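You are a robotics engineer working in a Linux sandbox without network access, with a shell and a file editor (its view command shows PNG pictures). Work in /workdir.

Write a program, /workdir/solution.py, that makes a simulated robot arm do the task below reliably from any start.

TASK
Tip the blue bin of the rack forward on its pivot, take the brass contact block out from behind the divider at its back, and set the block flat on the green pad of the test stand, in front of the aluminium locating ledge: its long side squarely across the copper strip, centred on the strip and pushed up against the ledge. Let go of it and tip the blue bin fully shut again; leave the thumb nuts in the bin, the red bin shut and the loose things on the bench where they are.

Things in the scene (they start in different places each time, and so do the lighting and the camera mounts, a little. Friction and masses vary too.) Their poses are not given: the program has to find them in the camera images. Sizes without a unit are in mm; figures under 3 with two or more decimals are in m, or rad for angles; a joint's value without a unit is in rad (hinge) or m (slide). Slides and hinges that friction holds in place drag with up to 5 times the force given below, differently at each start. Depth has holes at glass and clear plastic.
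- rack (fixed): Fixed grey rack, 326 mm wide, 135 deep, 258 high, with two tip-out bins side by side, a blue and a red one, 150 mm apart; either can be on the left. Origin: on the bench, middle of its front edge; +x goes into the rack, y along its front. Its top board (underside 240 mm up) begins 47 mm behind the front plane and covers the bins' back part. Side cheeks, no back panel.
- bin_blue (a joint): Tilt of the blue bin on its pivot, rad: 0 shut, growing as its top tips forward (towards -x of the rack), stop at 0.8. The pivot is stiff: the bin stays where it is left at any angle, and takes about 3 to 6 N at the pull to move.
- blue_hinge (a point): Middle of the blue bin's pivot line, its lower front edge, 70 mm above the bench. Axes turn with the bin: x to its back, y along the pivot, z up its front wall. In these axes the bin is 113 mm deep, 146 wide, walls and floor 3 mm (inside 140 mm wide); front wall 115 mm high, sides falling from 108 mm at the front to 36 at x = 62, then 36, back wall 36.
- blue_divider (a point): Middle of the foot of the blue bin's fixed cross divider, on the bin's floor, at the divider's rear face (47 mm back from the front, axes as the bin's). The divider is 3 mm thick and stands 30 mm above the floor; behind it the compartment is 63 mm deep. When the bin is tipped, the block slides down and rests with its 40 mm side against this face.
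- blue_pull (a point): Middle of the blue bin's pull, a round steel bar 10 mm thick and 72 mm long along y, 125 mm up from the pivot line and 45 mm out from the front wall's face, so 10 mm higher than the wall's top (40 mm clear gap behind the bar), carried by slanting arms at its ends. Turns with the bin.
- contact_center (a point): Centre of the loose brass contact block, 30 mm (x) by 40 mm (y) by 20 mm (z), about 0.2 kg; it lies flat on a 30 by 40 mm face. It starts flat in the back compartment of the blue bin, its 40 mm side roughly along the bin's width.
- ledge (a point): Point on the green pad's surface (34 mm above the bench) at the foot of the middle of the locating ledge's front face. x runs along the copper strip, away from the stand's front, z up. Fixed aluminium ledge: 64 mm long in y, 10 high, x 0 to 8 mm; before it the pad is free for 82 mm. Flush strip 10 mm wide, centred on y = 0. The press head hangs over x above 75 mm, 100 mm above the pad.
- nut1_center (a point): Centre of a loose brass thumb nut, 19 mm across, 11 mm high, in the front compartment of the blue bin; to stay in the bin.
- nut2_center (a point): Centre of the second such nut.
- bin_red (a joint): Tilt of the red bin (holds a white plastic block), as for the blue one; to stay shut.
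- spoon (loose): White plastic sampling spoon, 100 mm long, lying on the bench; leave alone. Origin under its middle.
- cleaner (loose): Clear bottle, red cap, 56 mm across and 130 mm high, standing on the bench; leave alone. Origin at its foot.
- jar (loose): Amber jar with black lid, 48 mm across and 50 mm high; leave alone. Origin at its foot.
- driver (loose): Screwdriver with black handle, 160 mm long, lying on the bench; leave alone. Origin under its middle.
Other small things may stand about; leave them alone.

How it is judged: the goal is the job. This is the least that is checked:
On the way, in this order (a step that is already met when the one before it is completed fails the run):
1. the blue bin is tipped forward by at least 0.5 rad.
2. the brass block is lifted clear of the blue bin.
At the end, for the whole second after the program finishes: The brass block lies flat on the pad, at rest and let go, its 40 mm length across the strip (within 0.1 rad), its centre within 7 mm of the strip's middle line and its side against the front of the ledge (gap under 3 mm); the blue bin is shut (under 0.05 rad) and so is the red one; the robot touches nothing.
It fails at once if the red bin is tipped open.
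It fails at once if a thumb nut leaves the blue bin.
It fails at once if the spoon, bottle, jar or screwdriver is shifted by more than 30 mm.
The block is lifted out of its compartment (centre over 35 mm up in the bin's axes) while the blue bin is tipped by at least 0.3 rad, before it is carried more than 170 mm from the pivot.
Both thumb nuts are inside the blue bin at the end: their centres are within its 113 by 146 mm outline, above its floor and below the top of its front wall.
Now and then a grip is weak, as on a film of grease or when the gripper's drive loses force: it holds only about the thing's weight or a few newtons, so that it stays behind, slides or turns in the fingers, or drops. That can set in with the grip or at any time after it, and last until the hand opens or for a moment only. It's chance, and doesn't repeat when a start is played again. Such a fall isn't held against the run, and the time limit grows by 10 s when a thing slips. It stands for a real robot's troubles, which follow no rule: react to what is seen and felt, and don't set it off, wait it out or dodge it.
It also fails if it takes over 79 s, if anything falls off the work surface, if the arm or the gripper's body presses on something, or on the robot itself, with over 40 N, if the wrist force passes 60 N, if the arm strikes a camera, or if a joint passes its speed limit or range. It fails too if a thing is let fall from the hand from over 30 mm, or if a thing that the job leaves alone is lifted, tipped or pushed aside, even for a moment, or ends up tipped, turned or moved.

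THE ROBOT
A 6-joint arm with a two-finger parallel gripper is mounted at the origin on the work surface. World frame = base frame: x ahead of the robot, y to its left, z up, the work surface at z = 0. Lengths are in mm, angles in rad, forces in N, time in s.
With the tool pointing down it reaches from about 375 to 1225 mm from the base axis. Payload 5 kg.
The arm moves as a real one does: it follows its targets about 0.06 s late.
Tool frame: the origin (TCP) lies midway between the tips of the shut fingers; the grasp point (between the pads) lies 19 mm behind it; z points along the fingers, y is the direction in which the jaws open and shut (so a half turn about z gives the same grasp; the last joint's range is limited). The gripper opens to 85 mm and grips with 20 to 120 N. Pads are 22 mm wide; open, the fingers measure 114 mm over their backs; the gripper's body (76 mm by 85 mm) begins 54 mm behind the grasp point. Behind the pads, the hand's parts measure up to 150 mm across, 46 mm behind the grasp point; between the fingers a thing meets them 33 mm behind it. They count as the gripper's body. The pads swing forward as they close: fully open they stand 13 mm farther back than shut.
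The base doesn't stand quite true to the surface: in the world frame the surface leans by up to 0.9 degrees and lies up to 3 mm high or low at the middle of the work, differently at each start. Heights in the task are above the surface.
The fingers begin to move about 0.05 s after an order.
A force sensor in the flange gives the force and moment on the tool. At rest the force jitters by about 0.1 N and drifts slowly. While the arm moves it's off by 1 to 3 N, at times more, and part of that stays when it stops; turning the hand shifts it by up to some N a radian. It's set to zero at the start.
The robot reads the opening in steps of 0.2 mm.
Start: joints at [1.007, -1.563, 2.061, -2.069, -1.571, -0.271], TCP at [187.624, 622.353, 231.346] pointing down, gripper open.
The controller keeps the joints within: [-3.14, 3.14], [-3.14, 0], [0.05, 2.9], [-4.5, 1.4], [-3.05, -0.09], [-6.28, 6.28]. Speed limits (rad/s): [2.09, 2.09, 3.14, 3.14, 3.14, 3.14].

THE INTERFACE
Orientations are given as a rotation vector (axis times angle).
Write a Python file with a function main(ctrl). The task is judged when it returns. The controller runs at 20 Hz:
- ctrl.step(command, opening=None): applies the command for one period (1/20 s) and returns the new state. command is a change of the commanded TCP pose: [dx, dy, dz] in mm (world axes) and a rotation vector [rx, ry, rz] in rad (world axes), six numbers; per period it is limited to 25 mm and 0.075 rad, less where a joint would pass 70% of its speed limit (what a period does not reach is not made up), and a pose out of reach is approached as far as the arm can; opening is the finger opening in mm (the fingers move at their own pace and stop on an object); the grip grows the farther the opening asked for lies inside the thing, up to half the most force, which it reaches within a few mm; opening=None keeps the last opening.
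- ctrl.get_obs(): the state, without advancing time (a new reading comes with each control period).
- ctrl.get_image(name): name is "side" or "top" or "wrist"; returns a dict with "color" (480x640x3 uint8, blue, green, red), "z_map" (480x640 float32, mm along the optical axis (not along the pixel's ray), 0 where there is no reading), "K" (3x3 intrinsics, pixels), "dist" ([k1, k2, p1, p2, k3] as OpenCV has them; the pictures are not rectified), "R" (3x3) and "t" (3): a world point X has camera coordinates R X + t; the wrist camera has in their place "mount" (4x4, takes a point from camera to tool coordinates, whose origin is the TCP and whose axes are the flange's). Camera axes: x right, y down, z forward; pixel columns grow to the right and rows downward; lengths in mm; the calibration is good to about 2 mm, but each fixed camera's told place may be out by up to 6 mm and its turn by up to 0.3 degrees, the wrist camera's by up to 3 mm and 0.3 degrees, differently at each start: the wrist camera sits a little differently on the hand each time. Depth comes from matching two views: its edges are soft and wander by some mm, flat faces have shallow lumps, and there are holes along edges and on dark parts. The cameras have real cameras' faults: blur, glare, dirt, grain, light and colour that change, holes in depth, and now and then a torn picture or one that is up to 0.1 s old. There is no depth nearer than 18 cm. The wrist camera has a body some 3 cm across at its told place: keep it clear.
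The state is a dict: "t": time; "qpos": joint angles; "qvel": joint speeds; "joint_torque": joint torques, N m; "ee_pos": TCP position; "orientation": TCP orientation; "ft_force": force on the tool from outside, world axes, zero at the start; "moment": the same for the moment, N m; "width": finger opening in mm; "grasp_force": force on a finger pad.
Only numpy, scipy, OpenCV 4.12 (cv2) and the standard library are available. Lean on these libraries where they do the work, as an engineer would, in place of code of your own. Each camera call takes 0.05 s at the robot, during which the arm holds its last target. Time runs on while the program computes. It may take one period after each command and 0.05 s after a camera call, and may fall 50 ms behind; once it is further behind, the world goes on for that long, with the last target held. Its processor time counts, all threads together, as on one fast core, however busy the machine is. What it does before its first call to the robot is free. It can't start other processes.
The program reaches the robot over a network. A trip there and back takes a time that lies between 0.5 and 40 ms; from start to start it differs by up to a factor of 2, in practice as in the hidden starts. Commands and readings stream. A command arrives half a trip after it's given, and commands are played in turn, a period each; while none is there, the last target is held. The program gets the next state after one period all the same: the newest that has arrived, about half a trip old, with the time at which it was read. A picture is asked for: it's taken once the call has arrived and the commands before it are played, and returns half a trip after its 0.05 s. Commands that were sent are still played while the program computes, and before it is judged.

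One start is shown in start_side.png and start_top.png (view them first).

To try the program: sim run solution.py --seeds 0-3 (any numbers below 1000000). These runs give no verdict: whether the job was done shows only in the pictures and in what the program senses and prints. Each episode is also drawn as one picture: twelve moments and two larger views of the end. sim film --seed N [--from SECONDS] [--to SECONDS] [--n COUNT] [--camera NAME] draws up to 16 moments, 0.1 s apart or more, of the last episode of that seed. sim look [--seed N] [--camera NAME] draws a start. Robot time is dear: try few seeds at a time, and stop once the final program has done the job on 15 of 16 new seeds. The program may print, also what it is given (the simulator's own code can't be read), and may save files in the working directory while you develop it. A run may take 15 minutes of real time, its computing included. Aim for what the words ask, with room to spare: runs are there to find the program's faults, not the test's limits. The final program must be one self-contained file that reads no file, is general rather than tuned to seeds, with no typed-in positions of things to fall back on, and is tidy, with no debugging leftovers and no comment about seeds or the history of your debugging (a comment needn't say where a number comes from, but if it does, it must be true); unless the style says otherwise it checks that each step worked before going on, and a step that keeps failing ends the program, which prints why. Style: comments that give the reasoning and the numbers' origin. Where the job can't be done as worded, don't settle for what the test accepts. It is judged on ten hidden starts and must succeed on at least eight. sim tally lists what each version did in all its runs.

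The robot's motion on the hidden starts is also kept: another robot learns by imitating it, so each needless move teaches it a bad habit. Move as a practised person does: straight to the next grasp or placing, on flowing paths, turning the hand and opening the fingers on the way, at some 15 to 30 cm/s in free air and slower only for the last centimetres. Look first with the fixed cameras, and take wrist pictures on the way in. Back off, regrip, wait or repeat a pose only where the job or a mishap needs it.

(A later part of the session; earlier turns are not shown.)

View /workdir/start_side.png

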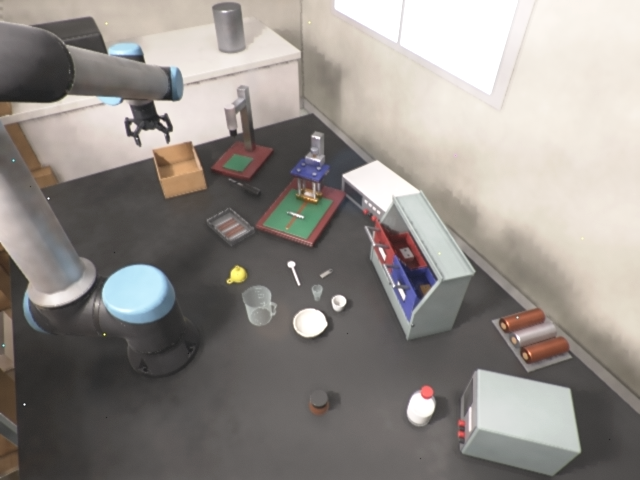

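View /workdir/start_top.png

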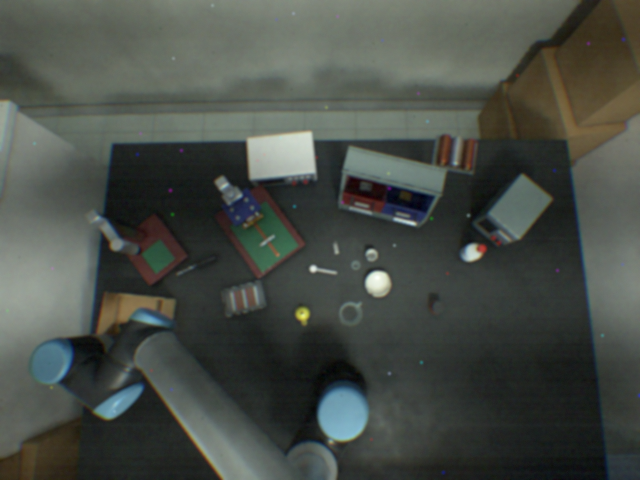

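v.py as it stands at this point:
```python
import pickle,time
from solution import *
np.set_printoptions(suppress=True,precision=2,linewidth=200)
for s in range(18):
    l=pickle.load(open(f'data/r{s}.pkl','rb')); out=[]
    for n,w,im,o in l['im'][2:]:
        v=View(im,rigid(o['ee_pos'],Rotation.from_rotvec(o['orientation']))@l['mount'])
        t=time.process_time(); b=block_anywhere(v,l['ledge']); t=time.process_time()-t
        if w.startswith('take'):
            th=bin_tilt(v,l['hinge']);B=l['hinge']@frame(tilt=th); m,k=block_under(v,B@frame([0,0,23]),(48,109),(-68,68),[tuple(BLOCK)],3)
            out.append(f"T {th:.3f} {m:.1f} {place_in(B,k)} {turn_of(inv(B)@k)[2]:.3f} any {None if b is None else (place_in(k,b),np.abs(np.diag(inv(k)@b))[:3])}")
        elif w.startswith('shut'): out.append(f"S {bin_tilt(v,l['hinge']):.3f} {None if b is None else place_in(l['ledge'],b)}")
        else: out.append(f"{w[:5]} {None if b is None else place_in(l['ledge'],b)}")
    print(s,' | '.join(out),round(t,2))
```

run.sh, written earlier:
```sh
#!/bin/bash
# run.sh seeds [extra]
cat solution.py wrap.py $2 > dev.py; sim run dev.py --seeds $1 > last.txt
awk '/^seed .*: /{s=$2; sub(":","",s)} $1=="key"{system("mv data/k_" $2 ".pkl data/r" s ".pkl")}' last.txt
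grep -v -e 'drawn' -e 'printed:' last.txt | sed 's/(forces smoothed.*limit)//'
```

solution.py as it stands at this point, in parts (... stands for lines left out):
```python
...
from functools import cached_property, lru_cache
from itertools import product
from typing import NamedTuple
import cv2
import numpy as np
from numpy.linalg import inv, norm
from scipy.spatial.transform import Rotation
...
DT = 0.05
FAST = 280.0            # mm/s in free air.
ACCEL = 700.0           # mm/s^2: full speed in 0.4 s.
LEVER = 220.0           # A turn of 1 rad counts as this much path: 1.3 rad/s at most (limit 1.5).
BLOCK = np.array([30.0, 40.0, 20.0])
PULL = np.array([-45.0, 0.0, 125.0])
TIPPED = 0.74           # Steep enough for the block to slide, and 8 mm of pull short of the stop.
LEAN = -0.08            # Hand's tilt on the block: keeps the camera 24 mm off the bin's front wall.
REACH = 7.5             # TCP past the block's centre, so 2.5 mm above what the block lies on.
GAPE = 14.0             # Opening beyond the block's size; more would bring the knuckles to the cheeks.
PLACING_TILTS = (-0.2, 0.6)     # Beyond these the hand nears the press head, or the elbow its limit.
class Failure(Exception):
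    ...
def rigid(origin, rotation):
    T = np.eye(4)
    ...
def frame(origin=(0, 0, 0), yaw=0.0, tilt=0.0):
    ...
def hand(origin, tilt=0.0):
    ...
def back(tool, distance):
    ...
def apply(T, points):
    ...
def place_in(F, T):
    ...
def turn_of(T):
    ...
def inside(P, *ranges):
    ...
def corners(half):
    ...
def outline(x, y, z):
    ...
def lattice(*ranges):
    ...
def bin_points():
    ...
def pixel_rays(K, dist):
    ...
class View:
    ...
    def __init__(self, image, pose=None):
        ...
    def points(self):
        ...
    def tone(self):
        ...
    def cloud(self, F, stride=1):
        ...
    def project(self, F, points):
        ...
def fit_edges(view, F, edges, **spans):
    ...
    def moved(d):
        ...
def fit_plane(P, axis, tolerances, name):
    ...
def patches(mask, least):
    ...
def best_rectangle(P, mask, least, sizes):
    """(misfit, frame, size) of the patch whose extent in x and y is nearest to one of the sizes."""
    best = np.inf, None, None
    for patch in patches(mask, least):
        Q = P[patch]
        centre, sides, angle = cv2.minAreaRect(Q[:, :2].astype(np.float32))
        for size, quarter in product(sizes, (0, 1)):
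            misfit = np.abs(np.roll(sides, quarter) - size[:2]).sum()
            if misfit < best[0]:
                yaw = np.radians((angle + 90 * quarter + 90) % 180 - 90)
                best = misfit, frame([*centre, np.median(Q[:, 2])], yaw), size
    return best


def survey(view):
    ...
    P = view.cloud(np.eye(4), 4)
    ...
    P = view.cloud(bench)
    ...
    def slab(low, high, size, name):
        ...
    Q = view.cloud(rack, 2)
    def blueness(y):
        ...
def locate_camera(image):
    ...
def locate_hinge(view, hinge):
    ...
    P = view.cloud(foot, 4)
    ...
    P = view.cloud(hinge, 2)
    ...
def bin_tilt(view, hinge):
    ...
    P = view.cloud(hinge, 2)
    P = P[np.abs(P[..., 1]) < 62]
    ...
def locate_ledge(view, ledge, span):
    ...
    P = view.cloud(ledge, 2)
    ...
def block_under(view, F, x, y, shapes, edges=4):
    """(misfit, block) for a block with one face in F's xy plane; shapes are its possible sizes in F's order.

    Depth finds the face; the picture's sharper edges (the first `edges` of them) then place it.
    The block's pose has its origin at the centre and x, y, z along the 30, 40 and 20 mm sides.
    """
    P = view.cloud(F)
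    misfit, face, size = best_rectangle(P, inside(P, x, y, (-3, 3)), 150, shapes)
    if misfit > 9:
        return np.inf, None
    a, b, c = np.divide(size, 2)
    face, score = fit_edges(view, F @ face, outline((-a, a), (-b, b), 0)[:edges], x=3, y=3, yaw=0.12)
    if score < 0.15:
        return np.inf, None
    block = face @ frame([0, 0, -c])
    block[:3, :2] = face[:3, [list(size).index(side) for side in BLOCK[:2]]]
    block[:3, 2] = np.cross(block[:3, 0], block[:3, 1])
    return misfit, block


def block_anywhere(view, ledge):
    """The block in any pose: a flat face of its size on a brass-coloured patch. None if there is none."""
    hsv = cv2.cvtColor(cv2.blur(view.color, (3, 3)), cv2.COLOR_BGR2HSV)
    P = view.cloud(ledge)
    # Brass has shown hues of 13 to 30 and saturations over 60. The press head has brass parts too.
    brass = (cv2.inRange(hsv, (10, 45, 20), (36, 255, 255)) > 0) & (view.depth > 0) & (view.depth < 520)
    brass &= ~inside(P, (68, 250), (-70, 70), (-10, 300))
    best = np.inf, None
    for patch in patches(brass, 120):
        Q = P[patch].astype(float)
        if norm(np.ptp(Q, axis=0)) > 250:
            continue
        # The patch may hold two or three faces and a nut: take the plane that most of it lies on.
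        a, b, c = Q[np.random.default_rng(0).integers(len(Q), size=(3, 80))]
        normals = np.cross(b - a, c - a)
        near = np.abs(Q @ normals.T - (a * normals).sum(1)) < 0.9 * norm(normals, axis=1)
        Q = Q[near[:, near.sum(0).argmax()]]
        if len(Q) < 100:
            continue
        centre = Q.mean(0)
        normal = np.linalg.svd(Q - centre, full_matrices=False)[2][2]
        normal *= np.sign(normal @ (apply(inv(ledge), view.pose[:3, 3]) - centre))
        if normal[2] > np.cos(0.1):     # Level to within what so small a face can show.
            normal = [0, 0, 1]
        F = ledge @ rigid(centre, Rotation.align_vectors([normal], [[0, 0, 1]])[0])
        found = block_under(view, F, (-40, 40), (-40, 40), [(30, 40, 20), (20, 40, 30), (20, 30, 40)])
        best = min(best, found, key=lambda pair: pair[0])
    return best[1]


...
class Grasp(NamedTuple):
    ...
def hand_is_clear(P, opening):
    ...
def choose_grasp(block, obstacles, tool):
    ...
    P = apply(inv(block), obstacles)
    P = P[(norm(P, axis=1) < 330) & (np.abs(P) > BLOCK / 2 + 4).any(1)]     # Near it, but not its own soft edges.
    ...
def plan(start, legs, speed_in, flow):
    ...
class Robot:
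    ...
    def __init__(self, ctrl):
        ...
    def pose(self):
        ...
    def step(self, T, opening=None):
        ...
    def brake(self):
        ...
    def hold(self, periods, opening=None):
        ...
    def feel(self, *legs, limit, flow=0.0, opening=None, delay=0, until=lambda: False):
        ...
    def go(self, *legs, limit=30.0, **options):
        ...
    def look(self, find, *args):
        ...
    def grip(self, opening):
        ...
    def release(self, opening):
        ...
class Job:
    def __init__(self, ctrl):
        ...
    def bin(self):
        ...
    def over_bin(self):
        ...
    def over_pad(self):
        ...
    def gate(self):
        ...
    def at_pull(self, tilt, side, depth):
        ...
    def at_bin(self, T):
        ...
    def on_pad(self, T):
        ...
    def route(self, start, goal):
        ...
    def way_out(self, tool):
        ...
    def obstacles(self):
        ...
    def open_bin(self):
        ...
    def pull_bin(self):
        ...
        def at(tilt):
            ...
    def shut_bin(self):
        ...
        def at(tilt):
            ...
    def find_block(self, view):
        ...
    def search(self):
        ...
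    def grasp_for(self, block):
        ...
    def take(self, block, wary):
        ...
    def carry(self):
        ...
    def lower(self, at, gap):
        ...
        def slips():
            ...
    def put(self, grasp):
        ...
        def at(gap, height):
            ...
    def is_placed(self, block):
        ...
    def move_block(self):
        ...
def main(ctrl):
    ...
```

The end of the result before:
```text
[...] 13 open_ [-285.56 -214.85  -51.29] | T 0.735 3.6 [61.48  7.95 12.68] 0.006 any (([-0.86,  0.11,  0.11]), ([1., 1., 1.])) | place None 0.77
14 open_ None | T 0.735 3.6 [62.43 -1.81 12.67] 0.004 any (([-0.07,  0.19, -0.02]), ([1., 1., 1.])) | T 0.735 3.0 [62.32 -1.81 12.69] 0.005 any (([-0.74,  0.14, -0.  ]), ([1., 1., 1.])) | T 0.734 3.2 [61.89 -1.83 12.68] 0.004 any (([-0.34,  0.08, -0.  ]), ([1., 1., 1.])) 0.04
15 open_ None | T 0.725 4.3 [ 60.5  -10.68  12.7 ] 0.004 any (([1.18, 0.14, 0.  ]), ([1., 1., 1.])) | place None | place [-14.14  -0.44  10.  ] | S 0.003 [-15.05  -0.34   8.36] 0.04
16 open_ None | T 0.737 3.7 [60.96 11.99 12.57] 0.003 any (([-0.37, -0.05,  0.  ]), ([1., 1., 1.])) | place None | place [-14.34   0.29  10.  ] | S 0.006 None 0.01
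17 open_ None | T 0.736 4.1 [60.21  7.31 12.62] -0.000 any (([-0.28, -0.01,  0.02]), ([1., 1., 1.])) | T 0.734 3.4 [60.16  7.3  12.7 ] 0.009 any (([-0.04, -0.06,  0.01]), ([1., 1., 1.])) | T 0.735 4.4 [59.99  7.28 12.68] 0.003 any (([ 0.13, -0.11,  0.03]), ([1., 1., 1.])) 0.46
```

```bash
cd /workdir; python3 - <<'E'
s=open('solution.py').read()
def rep(a,b):
    global s
    assert s.count(a)==1,(s.count(a),a)
    s=s.replace(a,b)
rep('''    if score < 0.15:
        return np.inf, None
''','''    # A true face is flat all over, and most of what lies around it is lower.
    P = view.cloud(face)
    on = P[inside(P, (4 - a, a - 4), (4 - b, b - 4), (-15, 15)), 2]
    around = P[inside(P, (-a - 14, a + 14), (-b - 14, b + 14)) & ~inside(P, (-a - 4, a + 4), (-b - 4, b + 4)), 2]
    if score < 0.2 or len(on) < 60 or len(around) < 60 or np.mean(np.abs(on) < 2) < 0.8 or np.mean(around < -5) < 0.3:
        return np.inf, None
''')
a=s.index("    hsv = cv2"); b=s.index("    best = np.inf, None\n    for patch in patches(brass")
s=s[:a]+'''    P = view.cloud(ledge)
    # Colour is judged against the grey bench, since the light may itself be yellow. The rest leaves
    # out the bench, the pad with its copper strip, and the press head, which has brass parts too.
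    bench = view.tone[::4, ::4][np.abs(P[::4, ::4, 2] + 34) < 10]
    blue, green, red = cv2.split(view.tone - (np.median(bench, axis=0) if len(bench) else 0))
    brass = (np.minimum(green, red) - blue > 0.1) & (red - green > -0.2) & (view.depth < 450) & (P[..., 2] > -24)
    brass &= ~inside(P, (-95, 220), (-115, 115), (-40, 8)) & ~inside(P, (68, 250), (-70, 70))
'''+s[b:]
rep('''        best = min(best, found, key=lambda pair: pair[0])
''','''        if found[0] < best[0] and apply(inv(ledge) @ found[1], corners(BLOCK / 2))[:, 2].min() > -34 - 8:
            best = found
''')
open('solution.py','w').write(s)
E
python3 v.py | sed 's/array//g'
```

```text
0 open_ None | T 0.735 3.3 [61.72 -4.15 12.94] 0.000 any (([-0.41, -0.01, -0.  ]), ([1., 1., 1.])) | place None | place [-14.55  -0.38   9.88] | S 0.003 [-16.21   0.3    7.68] 0.05
1 open_ None | T 0.722 2.2 [60.87 -4.57 12.66] -0.001 any (([-0.34, -0.1 , -0.02]), ([1., 1., 1.])) | place None | place [-15.23  -0.21   9.89] | S -0.001 None 0.03
2 open_ None | T 0.734 3.7 [61.4  -1.47 12.53] 0.001 any (([-0.39, -0.08,  0.01]), ([1., 1., 1.])) | place None | place [-14.32   0.22   9.91] | S 0.005 None 0.02
3 open_ None | T 0.739 2.2 [61.37  6.09 12.7 ] 0.000 any (([-0.48,  0.05,  0.03]), ([1., 1., 1.])) | place None | place [-14.1   -0.69   9.74] | S 0.006 None 0.03
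4 open_ None | T 0.730 4.4 [61.85 11.27 12.73] -0.016 any (([-0.5 ,  0.23, -0.01]), ([1., 1., 1.])) | place None | place [-14.45  -0.11   9.69] | S 0.003 None 0.02
5 open_ None | T 0.737 4.6 [61.34 10.78 12.62] -0.001 any (([-0.26,  0.07,  0.06]), ([1., 1., 1.])) | place None | place [-14.36   0.02   9.71] | S 0.006 [-14.8    0.02   9.48] 0.06
6 open_ None | T 0.738 4.0 [60.43  8.34 12.79] -0.006 any (([ 0.18, -0.12, -0.  ]), ([1., 1., 1.])) | place None | place [-16.05  -0.02   9.96] | S 0.003 None 0.04
7 open_ None | T 0.734 4.7 [61.11  0.23 12.74] 0.002 any (([-0.56,  0.05,  0.  ]), ([1., 1., 1.])) | place None 0.04
8 open_ None | T 0.735 3.6 [61.58  7.5  12.62] 0.003 any (([-0.41,  0.03, -0.02]), ([1., 1., 1.])) | T 0.734 4.9 [61.25  7.54 12.56] -0.004 any (([-0.15,  0.05,  0.  ]), ([1., 1., 1.])) | T 0.734 4.6 [60.97  7.48 12.65] -0.010 any (([-0.05,  0.07,  0.02]), ([1., 1., 1.])) 0.06
9 open_ None | T 0.734 3.6 [61.43 11.95 12.79] -0.004 any (([-0.09, -0.09,  0.  ]), ([1., 1., 1.])) 0.06
10 open_ None | T 0.736 5.1 [62.09  8.59 12.74] 0.022 any (([-0.74,  0.08, -0.01]), ([1., 1., 1.])) | place None | place [-14.7   -0.45   9.94] | S 0.006 None 0.03
11 open_ None | T 0.728 4.1 [60.92 -8.81 12.6 ] -0.012 any (([ 0.04, -0.02, -0.  ]), ([1., 1., 1.])) | place None | place [-15.33   0.59   9.75] | S 0.004 [-14.69  -9.1   -0.28] 0.05
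12 open_ None | T 0.731 3.7 [60.64 -1.18 12.67] 0.016 any (([-0.26,  0.09, -0.01]), ([1., 1., 1.])) | place None | place [-13.94  -0.42  10.01] | S 0.001 None 0.02
13 open_ None | T 0.735 3.6 [61.48  7.95 12.68] 0.006 any (([-0.41,  0.08,  0.05]), ([1., 1., 1.])) | place None 0.02
14 open_ None | T 0.735 3.6 [62.43 -1.81 12.67] 0.004 any (([0.03, 0.12, 0.01]), ([1., 1., 1.])) | T 0.735 3.0 [62.32 -1.81 12.69] 0.005 any (([-0.91,  0.05,  0.  ]), ([1., 1., 1.])) | T 0.734 3.2 [61.89 -1.83 12.68] 0.004 any (([-0.27, -0.13, -0.03]), ([1., 1., 1.])) 0.06
15 open_ None | T 0.725 4.3 [ 60.5  -10.68  12.7 ] 0.004 any (([1.52, 0.09, 0.  ]), ([1., 1., 1.])) | place None | place [-14.14  -0.44  10.  ] | S 0.003 [-14.9   -0.23   8.36] 0.09
16 open_ None | T 0.737 3.7 [60.96 11.99 12.57] 0.003 any (([-0.24, -0.06, -0.02]), ([1., 1., 1.])) | place None | place [-14.34   0.29  10.  ] | S 0.006 None 0.02
17 open_ None | T 0.736 4.1 [60.21  7.31 12.62] -0.000 any (([-0.2 , -0.05,  0.01]), ([1., 1., 1.])) | T 0.734 3.4 [60.16  7.3  12.7 ] 0.009 any (([-0.02,  0.08, -0.02]), ([1., 1., 1.])) | T 0.735 4.4 [59.99  7.28 12.68] 0.003 any (([0.03, 0.06, 0.01]), ([1., 1., 1.])) 0.06
```

```bash
cd /workdir; cat > hook.py <<'E'
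KEYS=[266474,487729,142420,384700,378938,328654,144744,337305,10792,445455,65686,498720,230191,422087,154983,415593,543308,450012]
DELAY=[0.25,0.4,0.55,0.7,0.9,1.2,1.6,2.0,2.3,3.3,0.33,0.48,0.62,0.8,1.05,1.8,3.0,3.6]
ST={}
def HOOK(s,w,op):
    key=int(abs([i for i in LOG['im'] if i[0]=='top'][0][2]['t'][0])*1e4)
    d=DELAY[KEYS.index(key)] if key in KEYS else 0.2+(key%97)/97*3.4
    t=LOG['tr'][-1][1]['t'] if LOG['tr'] else 0
    if 't0' not in ST and w.startswith('carry'): ST['t0']=t
    if 't0' in ST and t>ST['t0']+d-0.1:
        ST['n']=ST.get('n',0)+1
        if ST['n']==1: print('EMULATED DROP',round(t,2),d)
        if ST['n']<=4: return 42
        if ST['n']==5: return 8
    return op
_take=Job.take
def take(s,b,wary):
    print(' t',round(s.robot.obs['t'],1),'block bin',place_in(s.bin,b).round(),'ledge',place_in(s.ledge,b).round(),'up',b[2,:3].round(2))
    g=_take(s,b,wary); print('   grasp',g.size,round(g.tilt,2),g.opening,place_in(g.rest,g.tool).round(1),'w',round(s.robot.held_width,1)); return g
Job.take=take
E
sed -i "s/,'scores',.*$/,'q2max',round(max(o['qpos'][2] for w,o,c,op in LOG['tr']),2))/" wrap.py
./run.sh 0-9 hook.py
```

```text
seed 0: ran (24.57 s, 0.05 s of it while the program computed)
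  peaks : {'wrist_N': 13.95, 'joint_speed': 0.39}
     t 7.0 block bin [62. -5. 13.] ledge [-132. -312.   88.] up [ 0.67 -0.01  0.74]
       grasp [30. 40. 20.] -0.08 54.0 [ 0.   0.  -7.5] w 38.7
    EMULATED DROP 8.58 0.25
    Moving the block: the block has dropped from the fingers
     t 10.0 block bin [63. -5. 13.] ledge [-132. -313.   88.] up [0.66 0.   0.75]
       grasp [30. 40. 20.] -0.08 54.0 [ 0.   0.  -7.5] w 38.7
    Block on the pad: gap -0.6 mm, -0.6 mm off the strip, turned 0.007 rad.
    Done: the block is against the ledge and the blue bin is shut.
    key 266474 q2max 2.71
seed 1: ran (19.83 s, 6.24 s of it while the program computed)
  peaks : {'wrist_N': 10.97, 'joint_speed': 0.4}
     t 7.4 block bin [61. -4. 13.] ledge [-250. -366.   91.] up [ 0.65 -0.01  0.76]
       grasp [30. 40. 20.] -0.08 54.0 [ 0.  -0.  -7.5] w 38.7
    EMULATED DROP 9.12 0.4
    Moving the block: the block has dropped from the fingers
     t 10.5 block bin [12. -2. 22.] ledge [-277. -331.   65.] up [ 0.74 -0.25 -0.63]
    Moving the block: there is no room for the hand around the block
     t 12.1 block bin [13. -2. 23.] ledge [-276. -332.   66.] up [ 0.7  -0.23 -0.67]
    Moving the block: there is no room for the hand around the block
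     t 13.6 block bin [12. -2. 23.] ledge [-277. -332.   65.] up [ 0.74 -0.27 -0.62]
    Moving the block: there is no room for the hand around the block
     t 14.9 block bin [12. -2. 23.] ledge [-277. -331.   65.] up [ 0.74 -0.25 -0.62]
    Moving the block: there is no room for the hand around the block
     t 16.3 block bin [12. -2. 22.] ledge [-277. -332.   66.] up [ 0.74 -0.24 -0.63]
    Moving the block: there is no room for the hand around the block
     t 17.6 block bin [12. -2. 22.] ledge [-276. -332.   66.] up [ 0.71 -0.23 -0.66]
    Moving the block: there is no room for the hand around the block
    Stopped: the block could not be placed
    key 487729 q2max 2.62
seed 2: ran (23.09 s, 7.14 s of it while the program computed)
  peaks : {'wrist_N': 8.08, 'joint_speed': 0.42}
     t 7.6 block bin [62. -1. 13.] ledge [-279. -396.   76.] up [0.67 0.01 0.75]
       grasp [30. 40. 20.] -0.08 54.0 [ 0.  -0.  -7.5] w 38.7
    EMULATED DROP 9.53 0.55
    Moving the block: the block has dropped from the fingers
     t 12.8 block bin [17. -1. 18.] ledge [-296. -363.   51.] up [ 0.68 -0.22  0.7 ]
    Moving the block: there is no room for the hand around the block
     t 14.5 block bin [18. -1. 18.] ledge [-296. -363.   51.] up [ 0.69 -0.21  0.69]
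    Moving the block: there is no room for the hand around the block
     t 16.1 block bin [18. -1. 18.] ledge [-296. -363.   51.] up [ 0.67 -0.22  0.7 ]
    Moving the block: there is no room for the hand around the block
     t 17.6 block bin [17. -1. 18.] ledge [-296. -363.   51.] up [ 0.68 -0.2   0.71]
    Moving the block: there is no room for the hand around the block
     t 19.2 block bin [17. -1. 18.] ledge [-296. -363.   51.] up [ 0.68 -0.21  0.7 ]
    Moving the block: there is no room for the hand around the block
     t 20.7 block bin [17. -1. 18.] ledge [-296. -363.   51.] up [ 0.7  -0.23  0.68]
    Moving the block: there is no room for the hand around the block
    Stopped: the block could not be placed
    key 142420 q2max 2.63
seed 3: ran (21.27 s, 5.19 s of it while the program computed)
  peaks : {'wrist_N': 6.89, 'joint_speed': 0.44}
     t 7.6 block bin [61.  6. 13.] ledge [-305. -384.   83.] up [0.68 0.   0.73]
       grasp [30. 40. 20.] -0.08 54.0 [ 0.  -0.  -7.5] w 38.5
    EMULATED DROP 9.68 0.7
    Moving the block: the block has dropped from the fingers
     t 12.8 block bin [18. -8. 24.] ledge [-340. -359.   62.] up [ 0.72 -0.01  0.69]
    Moving the block: there is no room for the hand around the block
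     t 14.3 block bin [18. -8. 24.] ledge [-340. -358.   62.] up [0.73 0.   0.68]
    Moving the block: there is no room for the hand around the block
     t 15.5 block bin [18. -8. 24.] ledge [-340. -358.   61.] up [0.72 0.01 0.7 ]
    Moving the block: there is no room for the hand around the block
     t 16.6 block bin [18. -8. 24.] ledge [-340. -359.   62.] up [ 0.72 -0.01  0.7 ]
    Moving the block: there is no room for the hand around the block
     t 17.8 block bin [18. -8. 24.] ledge [-340. -359.   62.] up [ 0.73 -0.01  0.68]
    Moving the block: there is no room for the hand around the block
     t 19.1 block bin [18. -8. 24.] ledge [-340. -358.   61.] up [0.72 0.   0.69]
    Moving the block: there is no room for the hand around the block
    Stopped: the block could not be placed
    key 384700 q2max 2.62
seed 4: ran (28.05 s, 0.31 s of it while the program computed)
  peaks : {'wrist_N': 14.21, 'joint_speed': 0.39}
     t 7.5 block bin [62. 11. 13.] ledge [-285. -385.   91.] up [ 0.66 -0.    0.75]
       grasp [30. 40. 20.] -0.08 54.0 [ 0.  -0.  -7.5] w 38.7
    EMULATED DROP 9.75 0.9
    Moving the block: the block has dropped from the fingers
     t 11.4 block bin [-208.  162.  106.] ledge [-248.  -84.  -21.] up [-0.01  0.01  1.  ]
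       grasp [30. 40. 20.] 0.22 47.0 [ 0.7  0.  -2.9] w 38.5
    Block on the pad: gap -0.9 mm, -0.4 mm off the strip, turned 0.021 rad.
    Done: the block is against the ledge and the blue bin is shut.
    key 378938 q2max 2.68
seed 5: ran (48.36 s, 1.68 s of it while the program computed)
  peaks : {'wrist_N': 12.64, 'joint_speed': 0.53}
     t 7.0 block bin [61. 11. 13.] ledge [ -77. -342.   94.] up [0.67 0.01 0.74]
       grasp [30. 40. 20.] -0.08 54.0 [ 0.   0.  -7.5] w 38.7
    EMULATED DROP 9.53 1.2
    Moving the block: the block has dropped from the fingers
     t 11.3 block bin [-114.  120.   29.] ledge [ -68. -164.  -12.] up [ 1.    0.   -0.01]
       grasp [40. 20. 30.] 0.67 34.0 [-2.1 -0.  -5.5] w 18.9
     t 21.5 block bin [-184.  229.  137.] ledge [-51.  -0.  15.] up [1.   0.01 0.01]
       grasp [30. 40. 20.] 1.27 47.0 [-1.9  0.   0.6] w 38.3
    Moving the block: the block has dropped from the fingers
     t 27.8 block bin [-182.  227.  136.] ledge [-51.  -3.  15.] up [ 1.   -0.01 -0.01]
       grasp [30. 40. 20.] 1.12 54.0 [-1.8  0.   0.9] w 38.3
     t 36.9 block bin [-188.  228.  134.] ledge [-52.  -1.  10.] up [0.01 0.01 1.  ]
       grasp [30. 40. 20.] 0.07 54.0 [ 0.2 -0.  -3. ] w 38.5
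    Block on the pad: gap 0.7 mm, 0.6 mm off the strip, turned 0.002 rad.
    Done: the block is against the ledge and the blue bin is shut.
    key 328654 q2max 2.77
    weak [(25.32, 20.7), (25.38, 6.9), (25.43, 5.3)] (32.2, 22.1) 8
seed 6: ran (35.36 s, 0.29 s of it while the program computed)
  peaks : {'wrist_N': 13.26, 'joint_speed': 0.51}
     t 7.2 block bin [60.  8. 13.] ledge [-115. -361.   84.] up [ 0.67 -0.01  0.75]
       grasp [30. 40. 20.] -0.08 54.0 [-0.   0.  -7.5] w 38.5
    EMULATED DROP 10.13 1.6
    Moving the block: the block has dropped from the fingers
     t 13.0 block bin [-268.  -17.  169.] ledge [-353. -106.  -21.] up [ 1.   -0.    0.01]
       grasp [30. 40. 20.] 1.27 54.0 [ 7.2  0.  -2.2] w 38.7
     t 23.5 block bin [-166.  282.  117.] ledge [-56.  -0.  10.] up [-0.01  0.    1.  ]
       grasp [30. 40. 20.] -0.08 54.0 [-0.6 -0.  -7.5] w 38.5
    Block on the pad: gap -0.8 mm, -0.1 mm off the strip, turned 0.006 rad.
    Done: the block is against the ledge and the blue bin is shut.
    key 144744 q2max 2.7
seed 7: ran (40.51 s, 1.11 s of it while the program computed)
  peaks : {'wrist_N': 19.08, 'joint_speed': 0.6}
     t 7.3 block bin [61. -0. 13.] ledge [-136. -432.   88.] up [0.68 0.01 0.74]
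       grasp [30. 40. 20.] -0.08 54.0 [ 0.   0.  -7.5] w 38.5
    EMULATED DROP 10.67 2.0
    Moving the block: the block has dropped from the fingers
     t 13.2 block bin [-121.  363.   82.] ledge [-12. -46.  16.] up [ 1.    0.01 -0.01]
       grasp [20. 40. 30.] 0.37 54.0 [-0.7 -0.   1.9] w 38.2
     t 22.2 block bin [-163.  370.  120.] ledge [-51.  -1.  15.] up [ 1.    0.01 -0.02]
       grasp [30. 40. 20.] 1.27 54.0 [ 5.7 -0.  -7. ] w 38.7
     t 28.4 block bin [-169.  366.  119.] ledge [-56.  -1.  10.] up [0.02 0.01 1.  ]
       grasp [30. 40. 20.] -0.08 54.0 [-5.6 -0.  -7.1] w 38.5
    Block on the pad: gap -0.9 mm, -0.7 mm off the strip, turned 0.000 rad.
    Done: the block is against the ledge and the blue bin is shut.
    key 337305 q2max 2.74
    weak [(8.62, 1.9), (17.51, 44.3), (17.56, 43.7)] (32.41, 19.6) 79
seed 8: ran (43.86 s, 1.63 s of it while the program computed)
  peaks : {'wrist_N': 11.53, 'joint_speed': 0.41}
     t 7.0 block bin [61.  7. 13.] ledge [ -54. -296.   89.] up [ 0.67 -0.    0.75]
       grasp [30. 40. 20.] -0.08 54.0 [-0.   0.  -7.5] w 38.7
    EMULATED DROP 10.63 2.3
    Moving the block: the block has dropped from the fingers
     t 12.2 block bin [-99. 258.  67.] ledge [-14.  -7.  20.] up [ 0.  1. -0.]
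       grasp [20. 30. 40.] 0.37 44.0 [ 2.7 -0.  -7. ] w 29.0
     t 17.6 block bin [-123.  240.   88.] ledge [-50.  -0.  20.] up [ 0.  1. -0.]
       grasp [20. 30. 40.] -0.08 44.0 [-0.6  0.  -7.5] w 29.0
     t 23.4 block bin [-123.  240.   88.] ledge [-50.   0.  20.] up [ 0.  1. -0.]
       grasp [20. 30. 40.] -0.08 44.0 [-0.6  0.  -7.5] w 29.0
     t 28.2 block bin [-123.  240.   88.] ledge [-50.   0.  20.] up [ 0.  1. -0.]
       grasp [20. 30. 40.] 0.07 44.0 [ 0.5 -0.  -7.5] w 29.0
     t 32.9 block bin [-123.  240.   88.] ledge [-50.   0.  20.] up [ 0.  1. -0.]
       grasp [20. 30. 40.] -0.08 44.0 [-0.6 -0.  -7.5] w 29.0
     t 37.7 block bin [-123.  240.   88.] ledge [-50.   0.  20.] up [ 0.  1. -0.]
       grasp [20. 30. 40.] -0.08 44.0 [-0.6 -0.  -7.5] w 29.0
    Stopped: the block could not be placed
    key 10792 q2max 2.64
    weak [(19.98, 38.0), (20.03, 30.7), (20.08, 29.7)] (22.18, 29.0) 45
seed 9: ran (24.74 s, 0.16 s of it while the program computed)
  peaks : {'wrist_N': 16.46, 'joint_speed': 0.38}
     t 7.2 block bin [61. 12. 13.] ledge [-102. -350.   84.] up [ 0.66 -0.01  0.75]
       grasp [30. 40. 20.] -0.08 54.0 [-0.   0.  -7.5] w 38.7
    EMULATED DROP 11.82 3.3
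    Moving the block: the block has dropped from the fingers
    Block on the pad: gap 3.4 mm, -1.0 mm off the strip, turned 0.022 rad.
     t 13.4 block bin [-148.  305.   98.] ledge [-18.  -1.  10.] up [-0.01  0.    1.  ]
       grasp [30. 40. 20.] 0.22 54.0 [ 0.7  0.  -2.9] w 38.5
    Block on the pad: gap 0.5 mm, 0.3 mm off the strip, turned 0.001 rad.
    Done: the block is against the ledge and the blue bin is shut.
    key 445455 q2max 2.67
10 run
```

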